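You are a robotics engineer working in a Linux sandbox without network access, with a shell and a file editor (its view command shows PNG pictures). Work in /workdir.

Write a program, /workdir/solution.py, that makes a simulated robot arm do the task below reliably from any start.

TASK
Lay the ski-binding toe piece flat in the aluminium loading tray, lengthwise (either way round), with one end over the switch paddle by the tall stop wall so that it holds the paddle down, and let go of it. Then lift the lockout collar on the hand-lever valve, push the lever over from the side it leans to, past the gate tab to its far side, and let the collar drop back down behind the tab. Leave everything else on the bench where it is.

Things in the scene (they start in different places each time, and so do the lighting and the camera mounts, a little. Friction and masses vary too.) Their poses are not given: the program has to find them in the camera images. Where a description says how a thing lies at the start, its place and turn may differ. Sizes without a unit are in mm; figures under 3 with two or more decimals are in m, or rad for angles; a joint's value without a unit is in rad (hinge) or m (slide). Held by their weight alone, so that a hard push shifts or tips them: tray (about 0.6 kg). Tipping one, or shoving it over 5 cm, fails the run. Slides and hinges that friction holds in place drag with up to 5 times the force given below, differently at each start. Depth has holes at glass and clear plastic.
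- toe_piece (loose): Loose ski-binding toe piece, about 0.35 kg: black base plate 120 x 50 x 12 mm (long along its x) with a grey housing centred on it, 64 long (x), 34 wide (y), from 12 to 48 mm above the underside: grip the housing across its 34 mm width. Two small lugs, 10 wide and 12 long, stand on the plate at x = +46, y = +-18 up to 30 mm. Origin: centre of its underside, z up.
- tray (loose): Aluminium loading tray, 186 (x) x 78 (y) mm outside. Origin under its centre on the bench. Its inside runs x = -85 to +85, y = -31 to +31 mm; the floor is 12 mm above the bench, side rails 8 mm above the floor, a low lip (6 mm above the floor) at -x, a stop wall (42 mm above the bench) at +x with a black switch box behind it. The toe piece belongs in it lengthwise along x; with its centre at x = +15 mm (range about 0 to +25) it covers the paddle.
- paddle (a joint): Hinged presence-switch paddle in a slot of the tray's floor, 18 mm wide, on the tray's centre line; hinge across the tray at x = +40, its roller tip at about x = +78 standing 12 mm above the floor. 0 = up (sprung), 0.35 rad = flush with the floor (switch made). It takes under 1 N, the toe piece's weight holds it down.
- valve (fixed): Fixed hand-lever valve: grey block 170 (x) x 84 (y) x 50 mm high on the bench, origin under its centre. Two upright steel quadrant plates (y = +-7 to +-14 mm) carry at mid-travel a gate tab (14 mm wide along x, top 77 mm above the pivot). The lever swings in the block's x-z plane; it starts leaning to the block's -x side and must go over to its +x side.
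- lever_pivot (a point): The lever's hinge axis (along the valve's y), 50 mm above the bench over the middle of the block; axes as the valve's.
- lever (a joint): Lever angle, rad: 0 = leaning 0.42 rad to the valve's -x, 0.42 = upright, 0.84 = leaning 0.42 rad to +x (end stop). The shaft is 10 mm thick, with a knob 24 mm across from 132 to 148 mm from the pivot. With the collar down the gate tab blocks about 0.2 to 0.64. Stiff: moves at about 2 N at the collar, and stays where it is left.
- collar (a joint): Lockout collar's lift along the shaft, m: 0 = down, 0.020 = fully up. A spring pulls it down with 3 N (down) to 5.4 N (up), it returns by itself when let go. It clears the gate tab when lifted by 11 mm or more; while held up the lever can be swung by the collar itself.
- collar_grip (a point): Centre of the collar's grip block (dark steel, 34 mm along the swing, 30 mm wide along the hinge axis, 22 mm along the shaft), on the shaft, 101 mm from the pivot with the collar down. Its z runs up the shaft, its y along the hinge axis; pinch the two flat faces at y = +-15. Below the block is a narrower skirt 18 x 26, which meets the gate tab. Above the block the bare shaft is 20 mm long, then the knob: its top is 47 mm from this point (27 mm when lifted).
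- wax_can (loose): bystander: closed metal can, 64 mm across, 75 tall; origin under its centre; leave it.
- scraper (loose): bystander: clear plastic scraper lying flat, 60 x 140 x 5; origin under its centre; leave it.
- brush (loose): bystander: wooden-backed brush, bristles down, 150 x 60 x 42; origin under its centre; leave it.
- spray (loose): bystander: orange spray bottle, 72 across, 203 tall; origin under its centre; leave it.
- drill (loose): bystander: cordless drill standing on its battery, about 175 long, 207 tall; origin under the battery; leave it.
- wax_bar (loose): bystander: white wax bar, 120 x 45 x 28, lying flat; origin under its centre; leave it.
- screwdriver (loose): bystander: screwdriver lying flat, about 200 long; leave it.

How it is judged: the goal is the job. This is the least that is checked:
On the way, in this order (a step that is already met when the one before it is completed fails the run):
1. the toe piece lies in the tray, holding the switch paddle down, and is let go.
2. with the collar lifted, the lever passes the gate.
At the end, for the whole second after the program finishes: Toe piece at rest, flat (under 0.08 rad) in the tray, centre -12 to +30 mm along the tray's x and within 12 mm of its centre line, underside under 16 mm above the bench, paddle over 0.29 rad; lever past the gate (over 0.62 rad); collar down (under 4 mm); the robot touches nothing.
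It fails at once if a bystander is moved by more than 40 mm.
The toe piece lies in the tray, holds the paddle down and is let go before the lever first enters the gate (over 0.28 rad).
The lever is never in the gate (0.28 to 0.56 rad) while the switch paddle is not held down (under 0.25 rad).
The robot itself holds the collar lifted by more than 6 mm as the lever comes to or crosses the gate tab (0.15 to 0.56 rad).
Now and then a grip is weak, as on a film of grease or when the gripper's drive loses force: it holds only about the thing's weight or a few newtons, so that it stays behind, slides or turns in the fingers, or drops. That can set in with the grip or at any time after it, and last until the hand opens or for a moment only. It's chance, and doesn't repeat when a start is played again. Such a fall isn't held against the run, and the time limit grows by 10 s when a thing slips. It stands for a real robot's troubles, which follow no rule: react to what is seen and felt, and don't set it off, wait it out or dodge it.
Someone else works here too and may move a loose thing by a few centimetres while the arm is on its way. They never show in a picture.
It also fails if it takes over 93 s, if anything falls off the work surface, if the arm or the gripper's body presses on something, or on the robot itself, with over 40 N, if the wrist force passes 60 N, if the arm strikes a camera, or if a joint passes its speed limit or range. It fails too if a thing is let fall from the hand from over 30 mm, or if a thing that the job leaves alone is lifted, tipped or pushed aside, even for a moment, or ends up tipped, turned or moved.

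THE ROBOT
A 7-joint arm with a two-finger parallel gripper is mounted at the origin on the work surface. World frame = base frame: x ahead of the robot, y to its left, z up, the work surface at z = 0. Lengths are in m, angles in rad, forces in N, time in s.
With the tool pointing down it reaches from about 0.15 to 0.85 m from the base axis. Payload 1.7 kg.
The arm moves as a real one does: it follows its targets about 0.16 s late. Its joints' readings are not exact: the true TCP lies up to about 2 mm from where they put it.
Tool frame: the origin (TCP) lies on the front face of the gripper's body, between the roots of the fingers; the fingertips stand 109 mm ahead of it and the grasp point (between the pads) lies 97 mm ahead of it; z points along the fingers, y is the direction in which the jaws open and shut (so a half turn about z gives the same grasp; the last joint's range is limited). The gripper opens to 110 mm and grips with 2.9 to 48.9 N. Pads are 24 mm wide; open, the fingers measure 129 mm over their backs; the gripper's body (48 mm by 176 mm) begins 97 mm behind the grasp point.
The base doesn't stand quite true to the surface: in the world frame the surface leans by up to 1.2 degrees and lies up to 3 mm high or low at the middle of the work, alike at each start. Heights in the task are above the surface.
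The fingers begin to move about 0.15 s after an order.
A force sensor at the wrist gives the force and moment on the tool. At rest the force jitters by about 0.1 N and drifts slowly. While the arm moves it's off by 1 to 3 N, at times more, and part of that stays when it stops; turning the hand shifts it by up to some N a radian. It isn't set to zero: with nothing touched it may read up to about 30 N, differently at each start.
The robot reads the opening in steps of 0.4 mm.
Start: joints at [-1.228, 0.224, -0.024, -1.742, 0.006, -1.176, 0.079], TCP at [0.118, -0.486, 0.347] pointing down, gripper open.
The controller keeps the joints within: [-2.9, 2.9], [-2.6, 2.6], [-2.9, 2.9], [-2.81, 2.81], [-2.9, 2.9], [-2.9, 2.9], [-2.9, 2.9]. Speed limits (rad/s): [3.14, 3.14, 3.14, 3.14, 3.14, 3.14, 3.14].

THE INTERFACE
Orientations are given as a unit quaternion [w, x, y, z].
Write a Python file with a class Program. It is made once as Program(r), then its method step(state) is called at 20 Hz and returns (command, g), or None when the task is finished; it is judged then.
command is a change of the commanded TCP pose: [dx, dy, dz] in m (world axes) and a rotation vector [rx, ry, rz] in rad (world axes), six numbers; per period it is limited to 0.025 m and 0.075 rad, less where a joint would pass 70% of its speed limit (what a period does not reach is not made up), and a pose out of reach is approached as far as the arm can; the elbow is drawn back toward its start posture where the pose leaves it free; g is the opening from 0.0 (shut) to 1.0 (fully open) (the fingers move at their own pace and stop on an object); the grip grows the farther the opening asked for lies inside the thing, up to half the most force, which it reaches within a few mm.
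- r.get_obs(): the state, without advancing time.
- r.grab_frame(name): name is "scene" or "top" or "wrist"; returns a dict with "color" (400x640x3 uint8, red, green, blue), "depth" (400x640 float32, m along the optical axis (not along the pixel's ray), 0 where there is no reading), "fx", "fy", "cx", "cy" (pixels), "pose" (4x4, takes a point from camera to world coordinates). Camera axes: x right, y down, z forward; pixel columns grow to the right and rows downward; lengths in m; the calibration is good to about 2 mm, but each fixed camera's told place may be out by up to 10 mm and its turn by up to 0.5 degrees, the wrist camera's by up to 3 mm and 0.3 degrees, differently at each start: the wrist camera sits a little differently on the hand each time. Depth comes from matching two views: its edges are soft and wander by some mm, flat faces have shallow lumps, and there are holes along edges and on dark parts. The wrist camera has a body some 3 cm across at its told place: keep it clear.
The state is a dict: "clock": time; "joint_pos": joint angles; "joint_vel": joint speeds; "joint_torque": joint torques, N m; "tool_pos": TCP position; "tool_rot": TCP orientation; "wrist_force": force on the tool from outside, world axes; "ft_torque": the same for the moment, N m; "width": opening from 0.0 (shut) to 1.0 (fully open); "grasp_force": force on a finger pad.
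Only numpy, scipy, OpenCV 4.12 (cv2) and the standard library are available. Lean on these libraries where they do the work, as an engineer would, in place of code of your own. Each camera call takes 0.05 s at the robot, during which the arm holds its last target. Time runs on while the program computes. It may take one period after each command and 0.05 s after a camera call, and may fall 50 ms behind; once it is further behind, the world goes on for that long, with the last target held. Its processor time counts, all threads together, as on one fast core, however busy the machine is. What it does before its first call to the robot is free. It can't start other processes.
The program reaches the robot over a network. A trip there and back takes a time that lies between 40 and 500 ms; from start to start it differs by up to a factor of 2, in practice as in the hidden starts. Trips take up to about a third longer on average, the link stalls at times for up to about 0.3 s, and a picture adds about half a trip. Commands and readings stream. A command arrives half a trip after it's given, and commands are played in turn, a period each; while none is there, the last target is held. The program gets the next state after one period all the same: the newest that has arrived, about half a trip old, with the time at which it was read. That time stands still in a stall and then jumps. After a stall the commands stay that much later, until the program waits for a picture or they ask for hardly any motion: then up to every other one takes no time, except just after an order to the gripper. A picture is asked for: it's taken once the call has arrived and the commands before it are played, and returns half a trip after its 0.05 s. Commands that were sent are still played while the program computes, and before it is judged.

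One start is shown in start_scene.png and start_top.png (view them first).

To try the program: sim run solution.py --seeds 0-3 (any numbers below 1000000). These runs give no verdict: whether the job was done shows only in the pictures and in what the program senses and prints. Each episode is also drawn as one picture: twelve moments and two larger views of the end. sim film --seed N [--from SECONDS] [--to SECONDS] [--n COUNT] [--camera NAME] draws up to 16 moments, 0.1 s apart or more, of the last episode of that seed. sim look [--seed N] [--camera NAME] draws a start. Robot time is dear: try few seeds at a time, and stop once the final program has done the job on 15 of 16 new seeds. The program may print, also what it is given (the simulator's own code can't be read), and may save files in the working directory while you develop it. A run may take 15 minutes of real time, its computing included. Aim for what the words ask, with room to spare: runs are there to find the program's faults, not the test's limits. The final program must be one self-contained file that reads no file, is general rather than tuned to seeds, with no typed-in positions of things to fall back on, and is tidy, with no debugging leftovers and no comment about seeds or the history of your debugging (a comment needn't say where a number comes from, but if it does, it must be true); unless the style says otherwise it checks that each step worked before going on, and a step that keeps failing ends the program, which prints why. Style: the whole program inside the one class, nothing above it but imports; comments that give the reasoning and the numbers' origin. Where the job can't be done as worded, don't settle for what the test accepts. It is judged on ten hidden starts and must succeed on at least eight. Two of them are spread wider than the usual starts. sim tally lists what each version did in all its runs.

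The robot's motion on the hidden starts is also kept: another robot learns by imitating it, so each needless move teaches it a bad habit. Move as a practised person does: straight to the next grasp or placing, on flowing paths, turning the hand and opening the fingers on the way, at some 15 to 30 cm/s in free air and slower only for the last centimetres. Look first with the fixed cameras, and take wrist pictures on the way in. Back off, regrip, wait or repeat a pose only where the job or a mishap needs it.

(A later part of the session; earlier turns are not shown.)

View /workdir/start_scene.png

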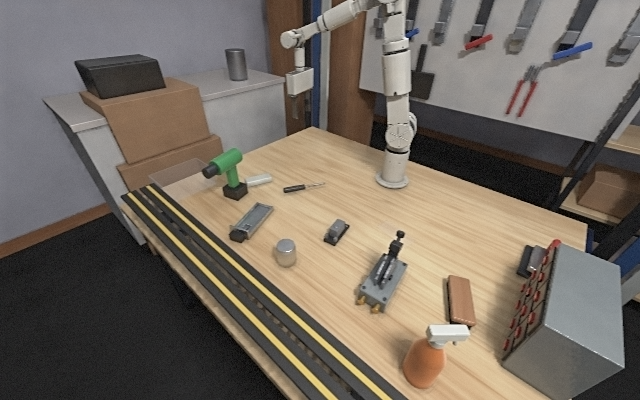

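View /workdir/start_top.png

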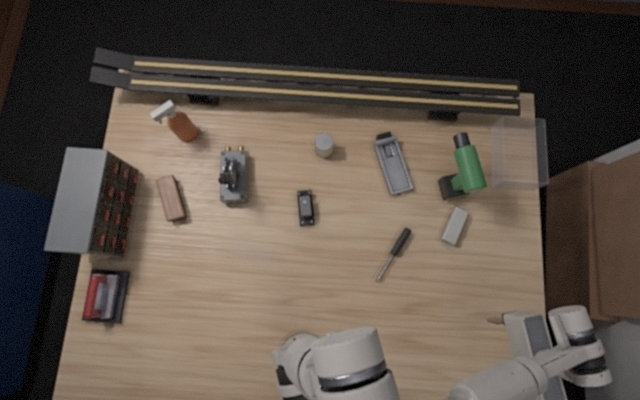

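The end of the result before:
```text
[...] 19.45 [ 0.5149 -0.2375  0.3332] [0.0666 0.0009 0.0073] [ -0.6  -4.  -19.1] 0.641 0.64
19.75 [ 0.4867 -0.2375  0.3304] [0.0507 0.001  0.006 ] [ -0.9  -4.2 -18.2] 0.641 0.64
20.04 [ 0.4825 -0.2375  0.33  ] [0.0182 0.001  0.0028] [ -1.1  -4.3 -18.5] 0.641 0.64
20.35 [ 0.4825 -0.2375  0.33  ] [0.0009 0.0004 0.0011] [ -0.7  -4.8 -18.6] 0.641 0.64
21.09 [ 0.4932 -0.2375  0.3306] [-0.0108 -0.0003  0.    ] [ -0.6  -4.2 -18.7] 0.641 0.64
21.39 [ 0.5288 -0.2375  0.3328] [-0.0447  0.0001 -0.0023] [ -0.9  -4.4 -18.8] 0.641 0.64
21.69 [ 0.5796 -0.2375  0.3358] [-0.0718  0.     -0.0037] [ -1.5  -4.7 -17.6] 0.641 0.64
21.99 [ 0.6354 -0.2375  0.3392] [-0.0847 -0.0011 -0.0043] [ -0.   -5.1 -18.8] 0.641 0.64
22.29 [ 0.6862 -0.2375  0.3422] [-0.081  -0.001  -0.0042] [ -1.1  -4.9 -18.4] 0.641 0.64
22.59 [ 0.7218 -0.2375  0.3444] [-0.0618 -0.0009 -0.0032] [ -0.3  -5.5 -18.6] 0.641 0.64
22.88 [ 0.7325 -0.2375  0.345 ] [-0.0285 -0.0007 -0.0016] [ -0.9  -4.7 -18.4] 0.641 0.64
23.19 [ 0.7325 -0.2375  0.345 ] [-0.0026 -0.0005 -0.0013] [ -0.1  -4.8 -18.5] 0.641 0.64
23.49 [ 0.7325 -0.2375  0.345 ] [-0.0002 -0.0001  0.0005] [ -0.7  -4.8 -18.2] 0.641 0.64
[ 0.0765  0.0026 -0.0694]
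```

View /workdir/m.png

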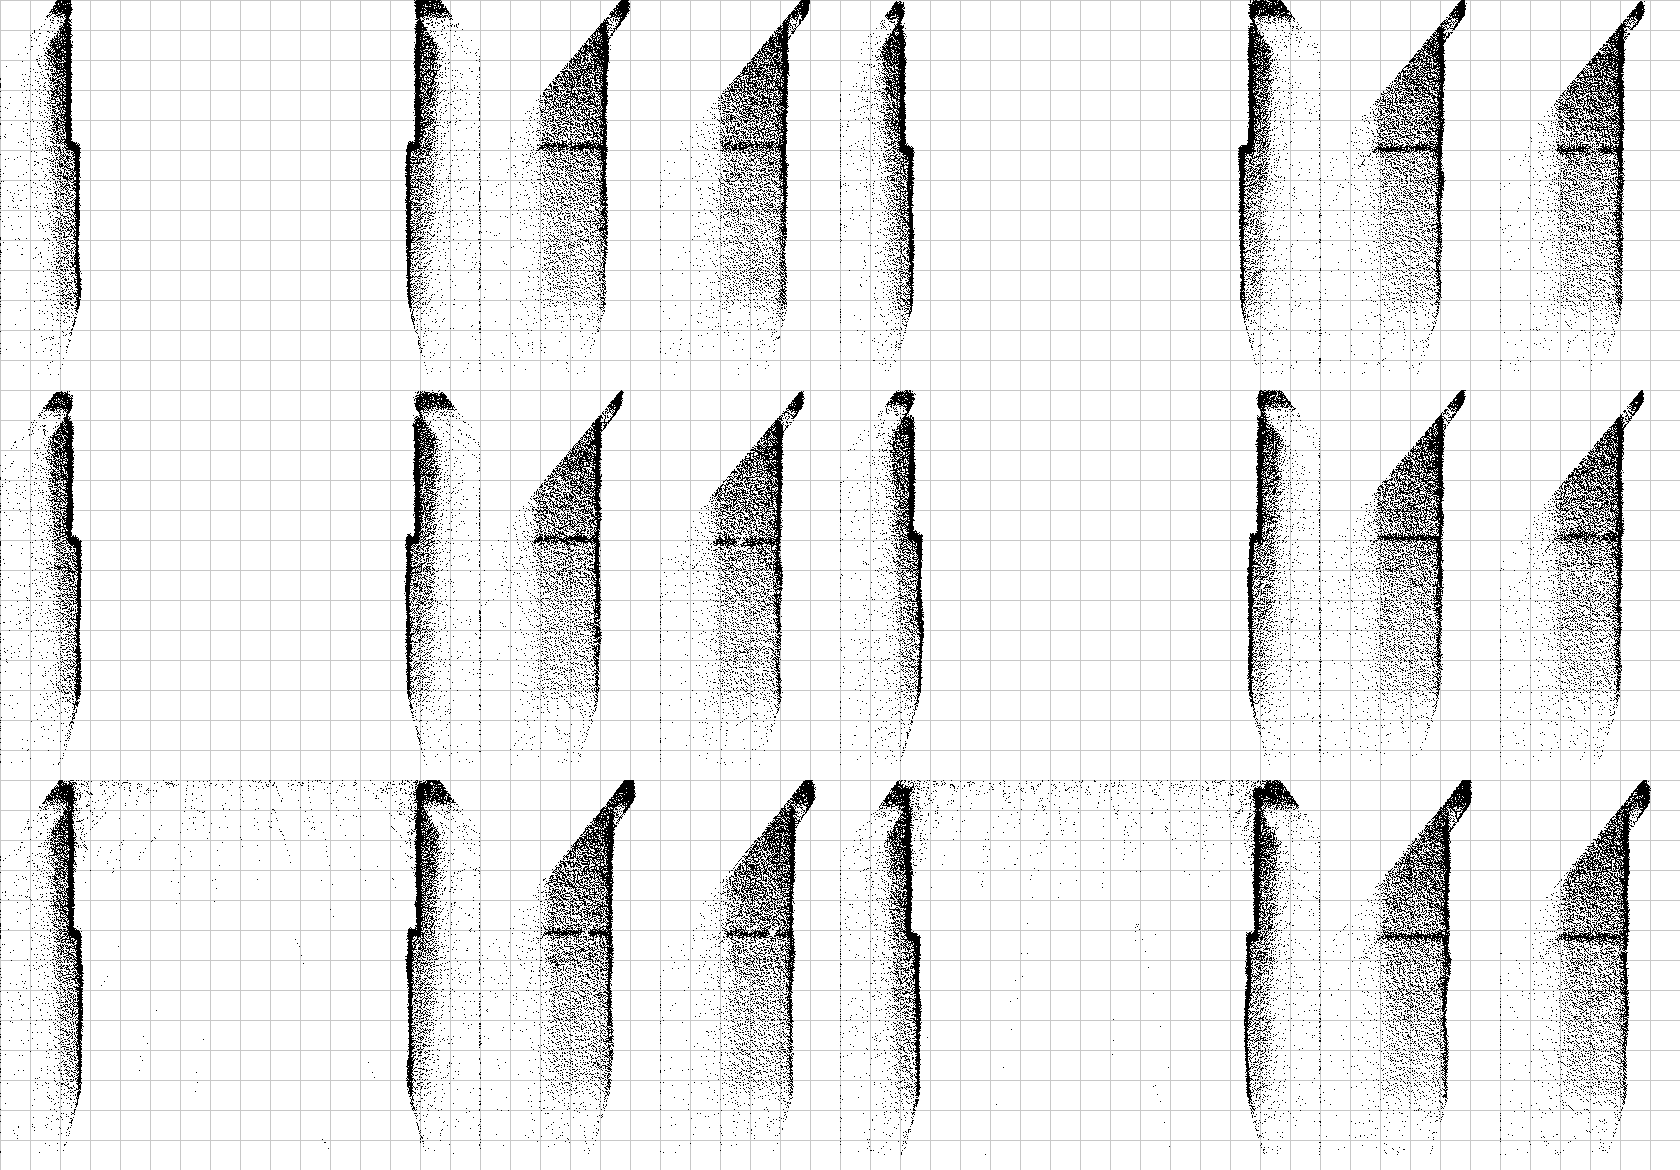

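```bash
cd /workdir; cat > solution.py <<'E'
import itertools
from types import SimpleNamespace

import cv2
import numpy as np
from scipy.optimize import least_squares
from scipy.spatial.transform import Rotation


class Program:
    """Loads the toe piece into the tray, then throws the valve's lever.

    The job is one generator, which step() advances by a command each period.
    Things are found by fitting box models to depth points: roughly with a fixed
    camera, then finely with the wrist camera on the way in.

    Poses are 4x4 matrices in the world frame. The "hand" frame is the tool frame
    moved to the grasp point. A model is a list of boxes (x0, x1, y0, y1, z0, z1).
    """

    class Failed(Exception):
        """A step kept failing; the message says why."""

    # Models, in mm, from the task's description. The switch box and the outline of
    # the quadrant plates, which it does not give, were measured in wrist pictures.
    # Undersides are never seen, so they are sunk to where no point can match them.
    TOE = 1e-3 * np.array([(-60, 60, -25, 25, -30, 12), (-32, 32, -17, 17, -30, 48)])
    TRAY = 1e-3 * np.array([
        (-93, 93, -39, 39, -30, 12), (-93, 93, 31, 39, -30, 20), (-93, 93, -39, -31, -30, 20),
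        (-93, -85, -39, 39, -30, 18), (85, 93, -39, 39, -30, 42), (85, 119, -25, 25, -30, 30)])
    VALVE = 1e-3 * np.array([
        (-85, 85, -42, 42, -30, 50), (-40, 40, 7, 14, 0, 110), (-40, 40, -14, -7, 0, 110)])
    # About the pivot, z up the shaft: the shaft and knob, and the collar when down.
    SHAFT = 1e-3 * np.array([(-5, 5, -5, 5, 0, 140), (-11, 11, -11, 11, 132, 148)])
    COLLAR = 1e-3 * np.array([(-17, 17, -15, 15, 90, 112)])

    PERIOD = 0.05
    GRASP_AHEAD = 0.097     # grasp point ahead of the TCP
    FULL_OPENING = 0.110
    SQUEEZE = 0.006         # asking for this much less than a thing's width gives the full grip

    FAST, NEAR, SLOW = 0.28, 0.15, 0.05     # m/s: free air, closing in, last centimetres
    TURN_RATE = 1.2         # rad/s; a command allows 1.5
    BUMP = 12.0             # N; well over the sensor's error in motion plus the piece's weight
    CLEARANCE = 0.025       # covers the fixed camera's error and the rounding of corners
    TRIES = 5

    HOUSING = 0.034         # width of the toe piece where it is gripped
    SEAT = (0.015, 0.0, 0.012)  # the toe piece's place in the tray's frame
    HOVER = 0.065           # stand-off for a look: fingertips 37 mm above the housing

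    BLOCK = 0.030           # width of the collar where it is gripped
    COLLAR_RADIUS = 0.101
    UPRIGHT = 0.42          # lever angle at which the shaft stands upright
    LIFT = 0.0165           # between the 11 mm that clear the tab and the stop at 20 mm
    THROWN = 0.80           # well past the gate (0.64), 5 mm short of the end stop (0.84)
    STANDOFF = 0.085        # for a look: fingertips 26 mm above the knob

    def __init__(self, r):
        cv2.setNumThreads(1)
        self.r = r
        self.state = None
        self.opening = self.FULL_OPENING
        self.job = self.run()

    def step(self, state):
        self.state = state
        try:
            return next(self.job), self.opening / self.FULL_OPENING
        except StopIteration:
            print("Done: toe piece seated, lever over, collar down.")
        except self.Failed as why:
            print(f"Stopped: {why}.")
        return None

    # ------------------------------------------------------------------ the job

    def run(self):
        self.target = self.hand()
        self.calibrate()
        self.survey()
        yield from self.load_tray()
        yield from self.throw_lever()

    def load_tray(self):
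        """Look, pick, place, until a look shows the piece seated."""
        grasp, self.opening = self.choose_grasp()
        yield from self.travel(grasp @ self.pose(z=-self.HOVER))
        trouble = None
        for attempt in range(self.TRIES + 1):
            yield from self.find_toe(near_tray=attempt > 0)
            if self.seated():
                return
            if attempt == self.TRIES:
                raise self.Failed(f"could not seat the toe piece ({trouble or 'it lay askew'})")
            trouble = (yield from self.pick()) or (yield from self.place())
            if trouble:
                print(f"Toe piece: {trouble}; looking again.")

    def find_toe(self, near_tray):
        """Update the piece's pose by a wrist picture, from higher up if need be."""
        for rise in (0.0, 0.10, 0.08):
            if rise:
                yield from self.follow([(self.pose(z=rise) @ self.target, self.FAST)])
            view = self.look()
            if near_tray:
                tray = self.locate(view, self.TRAY, near=self.tray)
                self.tray = self.tray if tray is None else tray
                view = self.without(view, self.TRAY, self.tray, 0.004)
                view = self.without(view, self.VALVE, self.valve, 0.012)
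            toe = self.locate(view, self.TOE, near=self.toe)
            if toe is not None:
                self.toe = toe
                return
        raise self.Failed("the toe piece is not to be seen standing on its plate")

    def seated(self):
        """Flat on the tray's floor and far enough along to cover the paddle."""
        toe = np.linalg.inv(self.tray) @ self.toe
        x, y, z = toe[:3, 3]
        return (0.003 < x < 0.028 and abs(y) < 0.009 and z < 0.0155
                and toe[2, 2] > np.cos(0.05) and abs(toe[1, 0]) < 0.15)

    def choose_grasp(self):
        """The plainest grasp of the housing that leaves the hand room, and its opening.

        Next to the valve or the tray the hand may have to lean along the piece, open
        less or grip higher. Of the two half turns the one with less turning wins.
        """
        obstacles = self.obstacles(self.toe[:3, 3], 0.25)
        now, then = self.angles(self.target)[0], self.angles(self.facing_out(self.tray))[0]
        options = []
        for turn, lean, opening, height in itertools.product(
                (0, np.pi), (0, 0.3, -0.3, 0.55, -0.55), (0.080, 0.052), (0.032, 0.042)):
            grasp = self.toe @ self.pose(z=height, yaw=turn, pitch=lean, roll=np.pi)
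            yaw = self.angles(grasp)[0]
            # The last joint (+-2.9 rad) is about the hand's yaw less its bearing.
            if abs(yaw - self.bearing(grasp)) < 2.6:
                cost = (abs(yaw - now) + abs(yaw - then) + 8 * abs(lean)
                        + 2 * (opening < 0.08) + 3 * (height > 0.04))
                options.append((cost, grasp, opening))
        options.sort(key=lambda option: option[0])
        best = None
        for cost, grasp, opening in options:
            room = min(self.room(grasp @ self.pose(z=-back), obstacles, opening)
                       for back in (0, 0.035))
            # Beyond 15 mm more room is worth nothing; below, 1 mm outweighs 1 rad of turning.
            cost += 1500 * max(0.015 - room, 0)
            if best is None or cost < best[0]:
                best = cost, grasp, opening
            if room >= 0.015:
                break
        return best[1:]

    def pick(self):
        """Grip the housing. Returns what went wrong, if anything, with the hand clear."""
        grasp, self.opening = self.choose_grasp()
        bumped = self.force_guard()
        # Line up while the fingertips are still above the housing.
        above = grasp @ self.pose(z=-0.040)
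        path = [(above, self.NEAR), (grasp @ self.pose(z=-0.012), self.NEAR), (grasp, self.SLOW)]
        if np.linalg.norm(above[:3, 3] - self.target[:3, 3]) > 0.08:
            path[:1] = self.route(above)
        trouble = (yield from self.follow(path, bumped)) or (yield from self.grip(self.HOUSING))
        if trouble:
            yield from self.let_go(0.080, self.HOVER)
            return trouble
        self.in_hand = np.linalg.inv(grasp) @ self.toe
        return None

    def place(self):
        """Carry the piece to the tray, set it down, let go and rise."""
        def lost():
            return self.width() < self.HOUSING - 0.003 and "it slipped from the fingers"

        # Straight above the tray the piece would hide it, so the look is taken 55 mm
        # short, on the side the hand comes from, with the piece well over the stop wall.
        side = np.sign((np.linalg.inv(self.tray) @ self.target)[1, 3]) or 1
        short = self.tray[:3, :3] @ (0, 0.055 * side, 0.060)
        path = [(self.target @ self.pose(z=-0.030), self.NEAR)]
        path += self.route(self.pose(*short) @ self.seat_pose(), path[0][0], carrying=True)
        trouble = yield from self.follow(path, lost)
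        if not trouble:
            view = self.look()
            trouble = lost()
        if not trouble:
            self.measure_in_hand(view)
            yield from self.find_tray(view)
            seat, bumped = self.seat_pose(), self.force_guard()
            path = [(self.pose(z=0.036) @ seat, self.NEAR),
                    (self.pose(z=0.016) @ seat, self.NEAR), (seat, self.SLOW)]
            trouble = ((yield from self.follow(path, lambda: lost() or bumped()))
                       or (yield from self.arrive(lambda: lost() or bumped())))
        self.toe = self.hand() @ self.in_hand
        yield from self.let_go(0.060, self.HOVER)
        return trouble

    def measure_in_hand(self, view):
        """How the piece really sits in the fingers: it may have slid or turned."""
        held = view.hand @ self.in_hand
        points = view.points[(view.height > 0.048)
                             & (self.distance(self.TOE, held, view.points) < 0.025)]
        if len(points) > 200:
            held = self.fit(self.TOE, held, points, free=(0, 1, 2, 3, 4, 5))
            if self.agreement(view, self.TOE, held) > 0.4:
                self.in_hand = np.linalg.inv(view.hand) @ held

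    def find_tray(self, view):
        """Update the tray's pose, which someone may have changed since the survey."""
        for rise in (0.0, 0.08):
            if rise:
                yield from self.follow([(self.pose(z=rise) @ self.target, self.FAST)])
                view = self.look()
            tray = self.locate(view, self.TRAY, near=self.tray)
            if tray is not None:
                self.tray = tray
                return
        raise self.Failed("the wrist camera does not find the tray")

    def seat_pose(self):
        """The hand's pose with the piece seated, the wrist turned as for the valve."""
        poses = [self.tray @ self.pose(*self.SEAT, yaw=turn) @ np.linalg.inv(self.in_hand)
                 for turn in (0, np.pi)]
        now, then = self.angles(self.target)[0], self.angles(self.facing_out(self.valve))[0]
        return min(poses, key=lambda p: abs(self.angles(p)[0] - now) + abs(self.angles(p)[0] - then))

    def throw_lever(self):
        """Look, grip, lift, swing, let go, until a look shows the lever locked over."""
        self.opening = 0.060
        yield from self.travel(self.collar_pose(self.lever, self.STANDOFF, along_hand=True))
        trouble = None
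        for attempt in range(self.TRIES + 1):
            yield from self.find_lever(with_valve=attempt == 0)
            if self.lever > 0.70 and self.lift < 0.0035:
                if trouble:
                    yield from self.let_go(0.060, self.STANDOFF)
                return
            if attempt == self.TRIES:
                raise self.Failed(f"could not throw the lever ({trouble or 'it stayed short'})")
            trouble = (yield from self.lift_collar()) or (yield from self.swing())
            if trouble:
                print(f"Collar: {trouble}; gripping again.")
            # Let go of, the collar drops by its spring. After a mishap the hand stays near.
            yield from self.let_go(0.060, 0.0 if trouble else self.STANDOFF)

    def find_lever(self, with_valve):
        """Update the lever's angle and the collar's lift, from farther off if need be."""
        for back in (0.0, 0.06):
            if back:
                yield from self.follow([(self.target @ self.pose(z=-back), self.NEAR)])
            view = self.look()
            if with_valve:
                valve = self.locate(view, self.VALVE, near=self.valve)
                if valve is None:
                    continue
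                self.valve = valve
            if self.measure_lever(view):
                return
        raise self.Failed("the wrist camera does not find the valve and its lever")

    def lift_collar(self):
        grasp = self.collar_pose(self.lever, self.lift)
        path = [(grasp, self.SLOW)]
        away = -(np.linalg.inv(grasp) @ self.target)[2, 3]
        if away > 0.06:
            # Line up above the knob, then come down along the fingers.
            path[:0] = [(grasp @ self.pose(z=-back), self.NEAR) for back in (0.060, 0.012)]
        trouble = ((yield from self.follow(path, self.force_guard()))
                   or (yield from self.grip(self.BLOCK)))
        if trouble:
            return trouble
        yield from self.follow([(self.collar_pose(self.lever, self.LIFT), self.SLOW)])
        # The lever must not come to the gate unless the collar really came up.
        yield from self.hold(2)
        if not self.measure_lever(self.look()) or self.lift < 0.0125:
            return "it did not come up with the fingers"
        return None

    def swing(self):
        """Carry the lifted collar along its arc, the hand turning with the lever."""
        angles = np.linspace(self.lever, self.THROWN, 16)[1:]
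        path = [(self.collar_pose(angle, self.LIFT), 0.07) for angle in angles]
        blocked = self.force_guard(25.0)

        def slipped():
            return (self.width() < self.BLOCK - 0.003 and "it slipped from the fingers") or blocked()

        return (yield from self.follow(path, slipped)) or (yield from self.arrive(slipped))

    def lever_pose(self, angle):
        """The frame on the pivot whose z runs up the shaft."""
        return self.valve @ self.pose(z=0.050, pitch=angle - self.UPRIGHT)

    def collar_pose(self, angle, lift, along_hand=False):
        """The hand on the collar, raised by lift along the shaft or along the fingers.

        The fingers lie along the shaft unless the swing would stretch the arm out. Then
        they lean outward by as much as keeps the wrist, 0.316 m behind the grasp point,
        within 0.85 m of the shoulder, 0.255 m up. (Lengths fitted to the arm's joint and
        tool readings; shoulder to wrist is 0.91 m with the elbow straight.)
        """
        turn = 0 if self.facing_out(self.valve)[:3, 0] @ self.valve[:3, 0] > 0 else np.pi
        for lean in np.arange(0, 0.61, 0.1):
            grip = self.pose(z=self.COLLAR_RADIUS, yaw=turn, pitch=-lean, roll=np.pi)
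            wrists = [(self.lever_pose(end) @ grip @ (0, 0, -0.316 - self.LIFT, 1))[:3]
                      for end in (0, self.THROWN)]
            if np.linalg.norm(np.subtract(wrists, (0, 0, 0.255)), axis=1).max() < 0.85:
                break
        if along_hand:
            return self.lever_pose(angle) @ grip @ self.pose(z=-lift)
        return self.lever_pose(angle) @ self.pose(z=lift) @ grip

    # ------------------------------------------------------------------- motion

    def follow(self, path, watch=None):
        """Flow through (pose, speed) waypoints; stop if watch() reports something.

        The polyline is sampled in time and smoothed over 0.35 s, which ramps the speed
        and rounds the corners but ends exactly on the last waypoint.
        """
        knots = np.array([np.r_[p[:3, 3], self.angles(p)] for p in [self.target] + [p for p, _ in path]])
        legs = np.diff(knots, axis=0)
        spans = np.maximum(np.linalg.norm(legs[:, :3], axis=1) / [speed for _, speed in path],
                           np.linalg.norm(legs[:, 3:], axis=1) / self.TURN_RATE)
        times = np.r_[0, np.cumsum(spans + 1e-6)]
        kernel = np.hanning(9)[1:-1] / 4
        clock = self.PERIOD * np.arange(2 - len(kernel), np.ceil(times[-1] / self.PERIOD) + len(kernel))
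        for x, y, z, yaw, pitch, roll in np.transpose(
                [np.convolve(np.interp(clock, times, k), kernel, "valid") for k in knots.T]):
            trouble = watch and watch()
            if trouble:
                return trouble
            yield self.command(self.pose(x, y, z, yaw, pitch, roll + np.pi))
        return None

    def command(self, hand):
        """The change of the commanded TCP pose that takes the target to hand."""
        old, new = (p @ self.pose(z=-self.GRASP_AHEAD) for p in (self.target, hand))
        self.target = hand
        turn = Rotation.from_matrix(new[:3, :3] @ old[:3, :3].T)
        return np.r_[new[:3, 3] - old[:3, 3], turn.as_rotvec()]

    def hold(self, periods):
        for _ in range(periods):
            yield np.zeros(6)

    def arrive(self, watch):
        """Wait for the readings, which lag by the link and the arm, to reach the target."""
        for _ in range(30):
            trouble = watch()
            if trouble or np.linalg.norm(self.hand()[:3, 3] - self.target[:3, 3]) < 0.002:
                return trouble
            yield np.zeros(6)
        return "the arm did not get there"

    def travel(self, goal):
        trouble = yield from self.follow(self.route(goal), self.force_guard())
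        if trouble:
            yield from self.follow([(self.pose(z=0.03) @ self.hand(), self.NEAR)])
            raise self.Failed(f"{trouble} in what looked like free air")

    def route(self, goal, start=None, carrying=False):
        """Waypoints straight to goal as seen from above, on the lowest arch that is clear."""
        start = self.target if start is None else start
        a, b = (np.r_[p[:3, 3], self.angles(p) + (0, 0, np.pi)] for p in (start, goal))
        length = np.linalg.norm(b[:2] - a[:2])
        obstacles = self.obstacles((a[:3] + b[:3]) / 2, length / 2 + 0.16)
        shares = np.linspace(0, 1, int(length / 0.03) + 3)
        line = a + np.outer(shares, b - a)
        heights = line[:, 2].copy()
        for i in range(1, len(line) - 1):
            nearby = obstacles[np.linalg.norm(obstacles[:, :2] - line[i, :2], axis=1) < 0.16]
            while self.room(self.pose(*line[i, :2], heights[i], *line[i, 3:]), nearby,
                            self.opening, carrying) < self.CLEARANCE:
                heights[i] += 0.01
        # Pull a string over those heights: always on to the point that rises most steeply.
        path, i = [], 0
        while i < len(line) - 1:
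            slopes = (heights[i + 1:] - heights[i]) / (shares[i + 1:] - shares[i])
            i = len(line) - 1 - np.argmax(slopes[::-1].round(6))
            path.append((self.pose(*line[i, :2], heights[i], *line[i, 3:]), self.FAST))
        return path

    def grip(self, width):
        """Close on a thing of this width. Returns what is wrong, if anything."""
        self.opening = width - self.SQUEEZE
        pushing = self.force_guard(30.0)
        for _ in range(40):
            yield np.zeros(6)
            if pushing():
                return pushing()
            if self.width() < width - 0.004:
                return "the fingers closed on nothing"
            if self.width() < width + 0.002 and self.state["grasp_force"] > 10:
                return None
        return "the fingers got no firm hold"

    def let_go(self, opening, back):
        """Open, and once the pads are off draw back along the fingers."""
        if np.linalg.norm(self.hand()[:3, 3] - self.target[:3, 3]) > 0.004:
            # The move was cut short with the target ahead of the hand: stop pushing on.
            yield from self.follow([(self.hand(), self.FAST)])
        free = min(self.width() + 0.004, opening - 0.002)
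        self.opening = opening
        for _ in range(40):
            if self.width() > free:
                break
            yield np.zeros(6)
        else:
            raise self.Failed("the fingers do not open")
        if back:
            yield from self.follow([(self.target @ self.pose(z=-back), self.FAST)])

    def force_guard(self, limit=BUMP):
        """A watch on the wrist force, counted from now since the sensor has no zero."""
        zero = np.array(self.state["wrist_force"])
        return lambda: (np.linalg.norm(self.state["wrist_force"] - zero) > limit
                        and "the hand met an unexpected force")

    def obstacles(self, centre, radius):
        """Points on everything but the toe piece, within radius as seen from above."""
        lever = np.vstack([self.SHAFT, self.COLLAR])
        points = np.vstack([self.clutter, self.top_points(self.TRAY, self.tray),
                            self.top_points(self.VALVE, self.valve),
                            self.top_points(lever, self.lever_pose(self.lever))])
        return points[np.linalg.norm(points[:, :2] - centre[:2], axis=1) < radius]

    def room(self, hand, obstacles, opening, carrying=False):
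        """The least distance from the hand, and what it carries, to the obstacles."""
        if not len(obstacles):
            return np.inf
        room = self.distance(self.hand_model(opening), hand, obstacles).min()
        if carrying:
            piece = np.array([(-0.06, 0.06, -0.025, 0.025, 0, 0.048)])
            room = min(room, self.distance(piece, hand @ self.in_hand, obstacles).min())
        return room

    @staticmethod
    def hand_model(opening):
        """Pads, fingers, body and camera. The pads' root (47 mm behind the grasp point)
        and thickness (3 mm) were measured in wrist pictures; the camera's box is drawn
        generously round its told place."""
        y = 500 * opening
        return 1e-3 * np.array([
            (-12, 12, y, y + 9.5, -47, 12), (-12, 12, -y - 9.5, -y, -47, 12),
            (-12, 12, y + 3, y + 9.5, -110, 12), (-12, 12, -y - 9.5, -y - 3, -110, 12),
            (-24, 24, -88, 88, -300, -97), (0, 97, -22, 22, -300, -146)])

    # --------------------------------------------------------------- perception

    def calibrate(self):
        """Correct the wrist camera's place on the hand by the fingers that it sees."""
        frame = self.r.grab_frame("wrist")
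        self.mount = np.linalg.inv(self.target) @ frame["pose"]
        points = self.deproject(frame, self.mount, 3).reshape(-1, 3)
        fingers = self.hand_model(self.width())[:4]
        points = points[(self.distance(fingers, np.eye(4), points) < 0.006) & (points[:, 2] > -0.08)]
        seen = self.fit(fingers, np.eye(4), points, free=(0, 1, 2), scales=(0.002, 0.0007), count=2500)
        self.true_mount = np.linalg.inv(seen) @ self.mount
        points = self.deproject(frame, self.target @ self.true_mount, 3).reshape(-1, 3)
        self.bench = self.fit_bench(points, np.eye(4))

    def survey(self):
        """Find the three things roughly, and note what else stands on the bench."""
        for camera in ("top", "scene"):
            view = self.look_fixed(camera)
            self.valve = self.locate(view, self.VALVE)
            if self.valve is None:
                continue
            # The block is alike at both ends; the lever leans to its -x.
            local = self.transform(np.linalg.inv(self.valve), view.points)
            lever = local[(local[:, 2] > 0.13) & (np.abs(local[:, :2]) < (0.09, 0.03)).all(1)]
            if len(lever) < 3:
                continue
            if np.median(lever[:, 0]) > 0:
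                self.valve = self.valve @ self.pose(yaw=np.pi)
            self.lever = self.lift = 0.0
            view = self.without(view, np.array([(-0.085, 0.085, -0.042, 0.042, 0, 0.2)]), self.valve, 0.008)
            self.tray = self.locate(view, self.TRAY)
            if self.tray is None:
                continue
            view = self.without(view, self.TRAY, self.tray, 0.010)
            self.toe = self.locate(view, self.TOE)
            if self.toe is None:
                continue
            view = self.without(view, self.TOE, self.toe, 0.020)
            # One point for each 12 mm cube; a cube with fewer than 3 is depth noise.
            _, first, count = np.unique(np.floor(view.points / 0.012) @ (1e6, 1e3, 1),
                                        return_index=True, return_counts=True)
            self.clutter = view.points[first[count >= 3]]
            return
        raise self.Failed("neither fixed camera shows the valve, the tray and the toe piece")

    def look_fixed(self, camera):
        """A fixed camera's view, set right so that its bench is the wrist camera's."""
        frame = self.r.grab_frame(camera)
        points = self.deproject(frame, frame["pose"], 1).reshape(-1, 3)
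        reach = np.linalg.norm(points[:, :2], axis=1)
        points = points[(reach > 0.2) & (reach < 0.9) & (points[:, 0] > 0) & (points[:, 2] < 0.3)]
        seen = self.fit_bench(points, self.bench)
        fix = np.eye(4)
        fix[:3, :3] = Rotation.align_vectors([self.bench[:3, 2]], [seen[:3, 2]])[0].as_matrix()
        fix[:3, 3] = frame["pose"][:3, 3] - fix[:3, :3] @ frame["pose"][:3, 3]
        fix[2, 3] -= (np.linalg.inv(self.bench) @ fix @ seen)[2, 3]
        points = self.transform(fix, points)
        points = points[np.linalg.norm(points[:, :2] - self.target[:2, 3], axis=1) > 0.13]
        # The fixed cameras' depth scatters by 2 mm, the wrist camera's by 1 mm.
        return self.view(frame, fix @ frame["pose"], points, noise=0.002)

    def look(self):
        """The wrist camera's view, without the fingers and their blurred outline."""
        frame = self.r.grab_frame("wrist")
        self.state = self.r.get_obs()
        hand = frame["pose"] @ np.linalg.inv(self.mount)
        local = self.deproject(frame, self.true_mount, 2)
        # The fingers may be moving, so all of their travel up to the ordered opening counts.
        low, high = sorted((self.width(), max(self.opening, self.width())))
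        x, y, z = np.abs(local[..., 0]), np.abs(local[..., 1]), local[..., 2]
        own = (z < -0.08) | ((x < 0.016) & (z < 0.014) & (y > low / 2 - 0.002) & (y < high / 2 + 0.013))
        own = cv2.dilate(own.astype(np.uint8), np.ones((5, 5))) > 0
        points = self.transform(hand, local[~own & np.isfinite(z)])
        self.bench = self.fit_bench(points, self.bench)
        view = self.view(frame, hand @ self.true_mount, points, noise=0.001)
        view.hand = hand
        return view

    def view(self, frame, camera, points, noise):
        """A picture together with those of its points that stand above the bench."""
        height = (points - self.bench[:3, 3]) @ self.bench[:3, 2]
        keep = (height > 0.004 + 1.5 * noise) & (height < 0.23)
        return SimpleNamespace(frame=frame, camera=camera, noise=noise,
                               points=points[keep], height=height[keep])

    def without(self, view, model, pose, margin):
        """The view less the points that a known thing accounts for."""
        keep = self.distance(model, pose, view.points) > margin
        return SimpleNamespace(**{**vars(view), "points": view.points[keep], "height": view.height[keep]})

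    def deproject(self, frame, camera, stride):
        """An image of points, NaN where there is no reading."""
        depth = frame["depth"][::stride, ::stride].astype(float)
        depth[depth <= 0] = np.nan
        v, u = stride * np.indices(depth.shape)
        rays = np.dstack([(u - frame["cx"]) / frame["fx"], (v - frame["cy"]) / frame["fy"], np.ones_like(depth)])
        return self.transform(camera, rays * depth[..., None])

    def fit_bench(self, points, guess):
        """A frame on the bench, from the points in an ever thinner layer round it."""
        points = points[::len(points) // 4000 + 1]
        rows = np.c_[points[:, :2], np.ones(len(points))]
        error = (points - guess[:3, 3]) @ guess[:3, 2]
        error -= np.median(error[np.abs(error) < 0.03])
        for layer in (0.008, 0.005, 0.004, 0.003):
            near = np.abs(error) < layer
            plane = np.linalg.lstsq(rows[near], points[near, 2], rcond=None)[0]
            error = points[:, 2] - rows @ plane
        return self.pose(z=plane[2], pitch=-np.arctan(plane[0]), roll=np.arctan(plane[1]))

    def locate(self, view, model, near=None):
        """The pose of the thing that looks most like model, or None if nothing does.

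        Each blob of low points of about the right size is tried. With near, an earlier
        pose, only the blobs round it are, and its way round is kept.
        """
        toe, cell = model is self.TOE, 0.004
        size = np.ptp(model[:, :2]), np.ptp(model[:, 2:4])
        low = view.height < (0.11 if toe else 0.06)
        if near is not None:
            low &= np.linalg.norm(view.points[:, :2] - near[:2, 3], axis=1) < 0.25
        points = self.transform(np.linalg.inv(self.bench), view.points[low])
        if len(points) < 50:
            return None
        cells = ((points[:, :2] - points[:, :2].min(0)) / cell).astype(int)
        filled = np.zeros(cells.max(0) + 1, np.uint8)
        filled[tuple(cells.T)] = 1
        filled = cv2.morphologyEx(filled, cv2.MORPH_CLOSE, np.ones((2, 2)), anchor=(0, 0))
        filled[tuple(cells.T)] = 1
        count, labels = cv2.connectedComponents(filled)
        labels = labels[tuple(cells.T)]
        best, best_score = None, 0.5
        for label in np.flatnonzero(np.bincount(labels, minlength=count) > 100):
            blob = points[labels == label]
            centre, sides, angle = cv2.minAreaRect(blob[:, :2].astype(np.float32))
            if not (0.5 * size[0] < max(sides) < 1.7 * size[0] and min(sides) > 0.35 * size[1]):
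                continue
            yaw = np.radians(angle) + (np.pi / 2 if sides[1] > sides[0] else 0)
            starts = [self.bench @ self.pose(*centre, yaw=yaw + turn) @ self.pose(x=-model[:, :2].mean() * 0)
                      for turn in (0, np.pi)]
            if near is not None:
                starts.sort(key=lambda start: -start[:3, 0] @ near[:3, 0])
            if near is not None or model is not self.TRAY:
                starts = starts[:1]
            for start in starts:
                free = (0, 1, 3)
                if toe and near is not None:
                    # After a mishap it may lie on the tray, or aslant on its rail.
                    start = self.pose(z=np.percentile(blob[:, 2], 85) - 0.048) @ start
                    free = (0, 1, 2, 3, 4, 5)
                pose = self.fit(model, start, self.transform(self.bench, blob), free,
                                scales=(0.008, 1.5 * view.noise))
                score = self.agreement(view, model, pose)
                if score > best_score:
                    best, best_score = pose, score
        return best

    def fit(self, model, start, points, free, scales=(0.008, 0.0015), count=900):
        """Move model from start onto points, in the free ones of x, y, z, yaw, pitch, roll.

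        The robust loss is first wide, to pull the model in, then as narrow as the noise.
        """
        points = points[np.random.default_rng(0).permutation(len(points))[:count]]
        points = self.transform(np.linalg.inv(start), points)
        unit = np.array([1, 1, 1, 20, 20, 20])[list(free)]   # 1 rad moves the rim by some 50 mm

        def offset(values):
            full = np.zeros(6)
            full[list(free)] = values * unit
            return self.pose(*full)

        values = np.zeros(len(free))
        for scale in scales:
            values = least_squares(lambda v: self.distance(model, offset(v), points), values,
                                   loss="cauchy", f_scale=scale, x_scale=0.01, ftol=1e-3, max_nfev=25).x
        return start @ offset(values)

    def measure_lever(self, view):
        """Fit the lever's angle and the collar's lift; False if they are not in view."""
        x, y, z = self.transform(np.linalg.inv(self.lever_pose(self.UPRIGHT)), view.points).T
        radius, angle = np.hypot(x, z), np.arctan2(x, z) + self.UPRIGHT
        # Outside the quadrant plates and the tab (77 mm) there is only the lever.
        on = (np.abs(y) < 0.013) & (radius > 0.088) & (radius < 0.155) & (np.abs(angle - self.UPRIGHT) < 0.7)
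        if on.sum() < 80:
            return False
        points = view.points[on][::on.sum() // 800 + 1]

        def misfit(values):
            lever = self.lever_pose(10 * values[0])
            return np.minimum(np.abs(self.distance(self.SHAFT, lever, points)),
                              np.abs(self.distance(self.COLLAR, lever @ self.pose(z=values[1]), points)))

        best = min((least_squares(misfit, (np.median(angle[on]) / 10, lift), loss="cauchy",
                                  f_scale=0.0015, x_scale=0.01, ftol=1e-3, max_nfev=20)
                    for lift in (0.002, 0.016)), key=lambda result: result.cost)
        if np.median(best.fun) > 0.002:
            return False
        self.lever, self.lift = 10 * best.x[0], best.x[1]
        return True

    def agreement(self, view, model, pose):
        """The share of the model's top faces that the picture shows where they should be.

        Seeing past a face counts against the model; a face hidden by something far
        nearer the camera, such as the hand, does not count.
        """
        frame = view.frame
        x, y, z = self.transform(np.linalg.inv(view.camera), self.top_points(model, pose)).T
        u = np.round(frame["fx"] * x / z + frame["cx"]).astype(int)
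        v = np.round(frame["fy"] * y / z + frame["cy"]).astype(int)
        inside = (u >= 0) & (u < frame["depth"].shape[1]) & (v >= 0) & (v < frame["depth"].shape[0])
        depth = frame["depth"][v[inside], u[inside]]
        error = (depth - z[inside])[depth > 0]
        error = error[error > -0.055]
        if len(error) < 0.25 * len(z):
            return 0.0
        tolerance = 0.001 + 2.5 * view.noise
        return np.mean(np.abs(error) < tolerance) - np.mean(error > 2 * tolerance)

    # ----------------------------------------------------------------- geometry

    def hand(self):
        """The hand's pose by the newest readings."""
        tool = self.pose(*self.state["tool_pos"])
        tool[:3, :3] = Rotation.from_quat(self.state["tool_rot"], scalar_first=True).as_matrix()
        return tool @ self.pose(z=self.GRASP_AHEAD)

    def width(self):
        return self.state["width"] * self.FULL_OPENING

    @staticmethod
    def pose(x=0.0, y=0.0, z=0.0, yaw=0.0, pitch=0.0, roll=0.0):
        pose = np.eye(4)
        pose[:3, 3] = x, y, z
        if yaw or pitch or roll:
            pose[:3, :3] = Rotation.from_euler("ZYX", (yaw, pitch, roll)).as_matrix()
        return pose

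    @staticmethod
    def bearing(pose):
        return np.arctan2(pose[1, 3], pose[0, 3])

    def angles(self, hand):
        """Yaw, pitch and roll from pointing down. Yaw is kept within a half turn of the
        hand's bearing, so that blending it never takes the last joint through its stop."""
        yaw, pitch, roll = Rotation.from_matrix(hand[:3, :3] * (1, -1, -1)).as_euler("ZYX")
        bearing = self.bearing(hand)
        return np.array([bearing + (yaw - bearing + np.pi) % (2 * np.pi) - np.pi, pitch, roll])

    def facing_out(self, thing):
        """The hand pointing down along a thing, with the camera away from the base."""
        return thing @ self.pose(yaw=0 if thing[:2, 0] @ thing[:2, 3] > 0 else np.pi, roll=np.pi)

    @staticmethod
    def transform(pose, points):
        return points @ pose[:3, :3].T + pose[:3, 3]

    @staticmethod
    def distance(model, pose, points):
        """The signed distance of each point from the model's surface."""
        local = pose[:3, :3].T @ (points - pose[:3, 3]).T
        beyond = np.maximum(model[:, ::2, None] - local, local - model[:, 1::2, None])
        outside = np.sqrt((np.maximum(beyond, 0) ** 2).sum(1))
        return (outside + np.minimum(beyond.max(1), 0)).min(0)

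    def top_points(self, model, pose):
        """Points some 6 mm apart on the model's uncovered top faces."""
        points = []
        for x0, x1, y0, y1, _, top in model:
            xs, ys = (np.linspace(a + 0.003, b - 0.003, max(round((b - a) / 0.006), 1))
                      for a, b in ((x0, x1), (y0, y1)))
            points += itertools.product(xs, ys, [top])
        points = np.array(points)
        return self.transform(pose, points[self.distance(model, np.eye(4), points) > -1e-4])
E
cat > off.py <<'E'
import pickle,glob,time,numpy as np,cv2
from solution import Program as P
np.set_printoptions(precision=4,suppress=True,linewidth=200)
def d(T): return None if T is None else np.r_[T[:3,3]*1000,np.degrees(np.arctan2(T[1,0],T[0,0])),np.degrees(T[:2,2])].round(1)
class R:
    def grab_frame(s,n): return s.f[n]
    def get_obs(s): return s.st
class V(P):
    def agreement(s,v,m,p):
        a=super().agreement(v,m,p)
        if s.vb: print('     ',len(m),d(p),round(a,2))
        return a
def start(D,vb=0):
    r=R();r.f=dict(D);r.st=D['state'];p=V(r);p.vb=vb;p.state=r.st;p.target=p.hand();t=time.process_time();p.calibrate();t1=time.process_time();p.survey()
    print('cal',(p.true_mount-p.mount)[:3,3]*1000,t1-t,time.process_time()-t1,'toe',d(p.toe),'tray',d(p.tray),'valve',d(p.valve),len(p.clutter));return p
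if __name__=='__main__':
  caps=[pickle.load(open(fn,'rb')) for fn in sorted(glob.glob('data/cap*'))]
  for i,D in enumerate(caps):
    start(D,i<2);D=dict(D);D['top']=D['scene']
    try:start(D,i<1)
    except P.Failed as e:print(e)
  ims=[]
  for fn in sorted(glob.glob('data/ex_*')):
    log,fr=pickle.load(open(fn,'rb'))
    D=[D for D in caps if np.allclose(D['top']['pose'],fr[0][1]['pose'])][0];p=start(D,0);p.vb=1
    for tag,f,st,_,_ in fr[1:]:
        p.r.f['wrist']=f;p.r.st=st;p.opening=st['width']*.11;n=tag.split('_')[0];t=time.process_time();v=p.look();t1=time.process_time()
        T=p.locate(v,getattr(p,n.upper()),near=getattr(p,n));t2=time.process_time();print(tag,d(T),round(t1-t,3),round(t2-t1,3))
        if n=='valve':
            p.valve=T;print(p.measure_lever(v),p.lever,p.lift,time.process_time()-t2)
        if tag in('tray_lo','valve_hi','valve_far','toe_lo'):
            L=p.transform(np.linalg.inv(T),v.points)*1000;L=L[(abs(L[:,1])<55)&(abs(L[:,0])<135)]
            im=np.full((310*2,280*2,3),255,np.uint8)
            im[(2*(L[:,1]+55)).astype(int),(2*(L[:,0]+140)).astype(int)]=cv2.applyColorMap((L[:,2]*4).astype(int).astype(np.uint8),cv2.COLORMAP_JET)[:,0]
            im[np.clip(2*(309-L[:,2]),0,619).astype(int),(2*(L[:,0]+140)).astype(int)]=0
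            for b in getattr(p,n.upper())*1000:
                cv2.rectangle(im,(int(2*(b[0]+140)),int(2*(b[2]+55))),(int(2*(b[1]+140)),int(2*(b[3]+55))),(255,0,255))
                cv2.rectangle(im,(int(2*(b[0]+140)),int(2*(309-b[4]))),(int(2*(b[1]+140)),int(2*(309-b[5]))),(255,0,255))
            ims.append(im)
  cv2.imwrite('m.png',np.vstack([np.hstack(ims[:4]),np.hstack(ims[4:])]))
E
OMP_NUM_THREADS=1 python3 off.py
```

View /workdir/m.png

```text
      3 [155.9 635.3 -18.2   5.4  -0.2   1. ] -0.32
      3 [ 286.  -264.5   -1.7  171.2   -0.2    1. ] -1.0
      3 [ 436.6 -482.5    2.7    5.1   -0.2    1. ] -1.0
      3 [458.  249.  -10.3 163.5  -0.2   1. ] -0.99
      3 [508.5 423.7 -13.2 154.7  -0.2   1. ] -0.51
      3 [ 585.7 -315.9    0.3  155.6   -0.2    1. ] 0.37
      3 [595.6  65.7  -6.5 111.1  -0.2   1. ] -0.77
      3 [ 668.9 -491.6    3.7   23.3   -0.2    1. ] -0.45
      3 [734.2 469.  -13.2  27.   -0.2   1. ] -0.61
      3 [795.8  19.6  -5.   81.1  -0.2   1. ] -0.67
      3 [ 349.9 -268.2   -1.4  170.4   -0.2    1. ] -1.0
      3 [ 407.6 -472.8    2.4   11.7   -0.2    1. ] -1.0
      3 [457.3 236.2 -10.  162.6  -0.2   1. ] -1.0
      3 [ 586.1 -315.5    0.3  157.    -0.2    1. ] 0.38
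      3 [572.8 -15.4  -5.1 111.   -0.2   1. ] -0.82
      3 [ 651.4 -498.     3.7 -159.    -0.2    1. ] -0.34
      3 [780.3 -37.6  -4.   50.6  -0.2   1. ] -0.42
Traceback (most recent call last):
  File "/workdir/off.py", line 19, in <module>
    start(D,i<2);D=dict(D);D['top']=D['scene']
    ~~~~~^^^^^^^
  File "/workdir/off.py", line 14, in start
    r=R();r.f=dict(D);r.st=D['state'];p=V(r);p.vb=vb;p.state=r.st;p.target=p.hand();t=time.process_time();p.calibrate();t1=time.process_time();p.survey()
                                                                                                                                               ~~~~~~~~^^
  File "/workdir/solution.py", line 492, in survey
    raise self.Failed("neither fixed camera shows the valve, the tray and the toe piece")
solution.Program.Failed: neither fixed camera shows the valve, the tray and the toe piece
```

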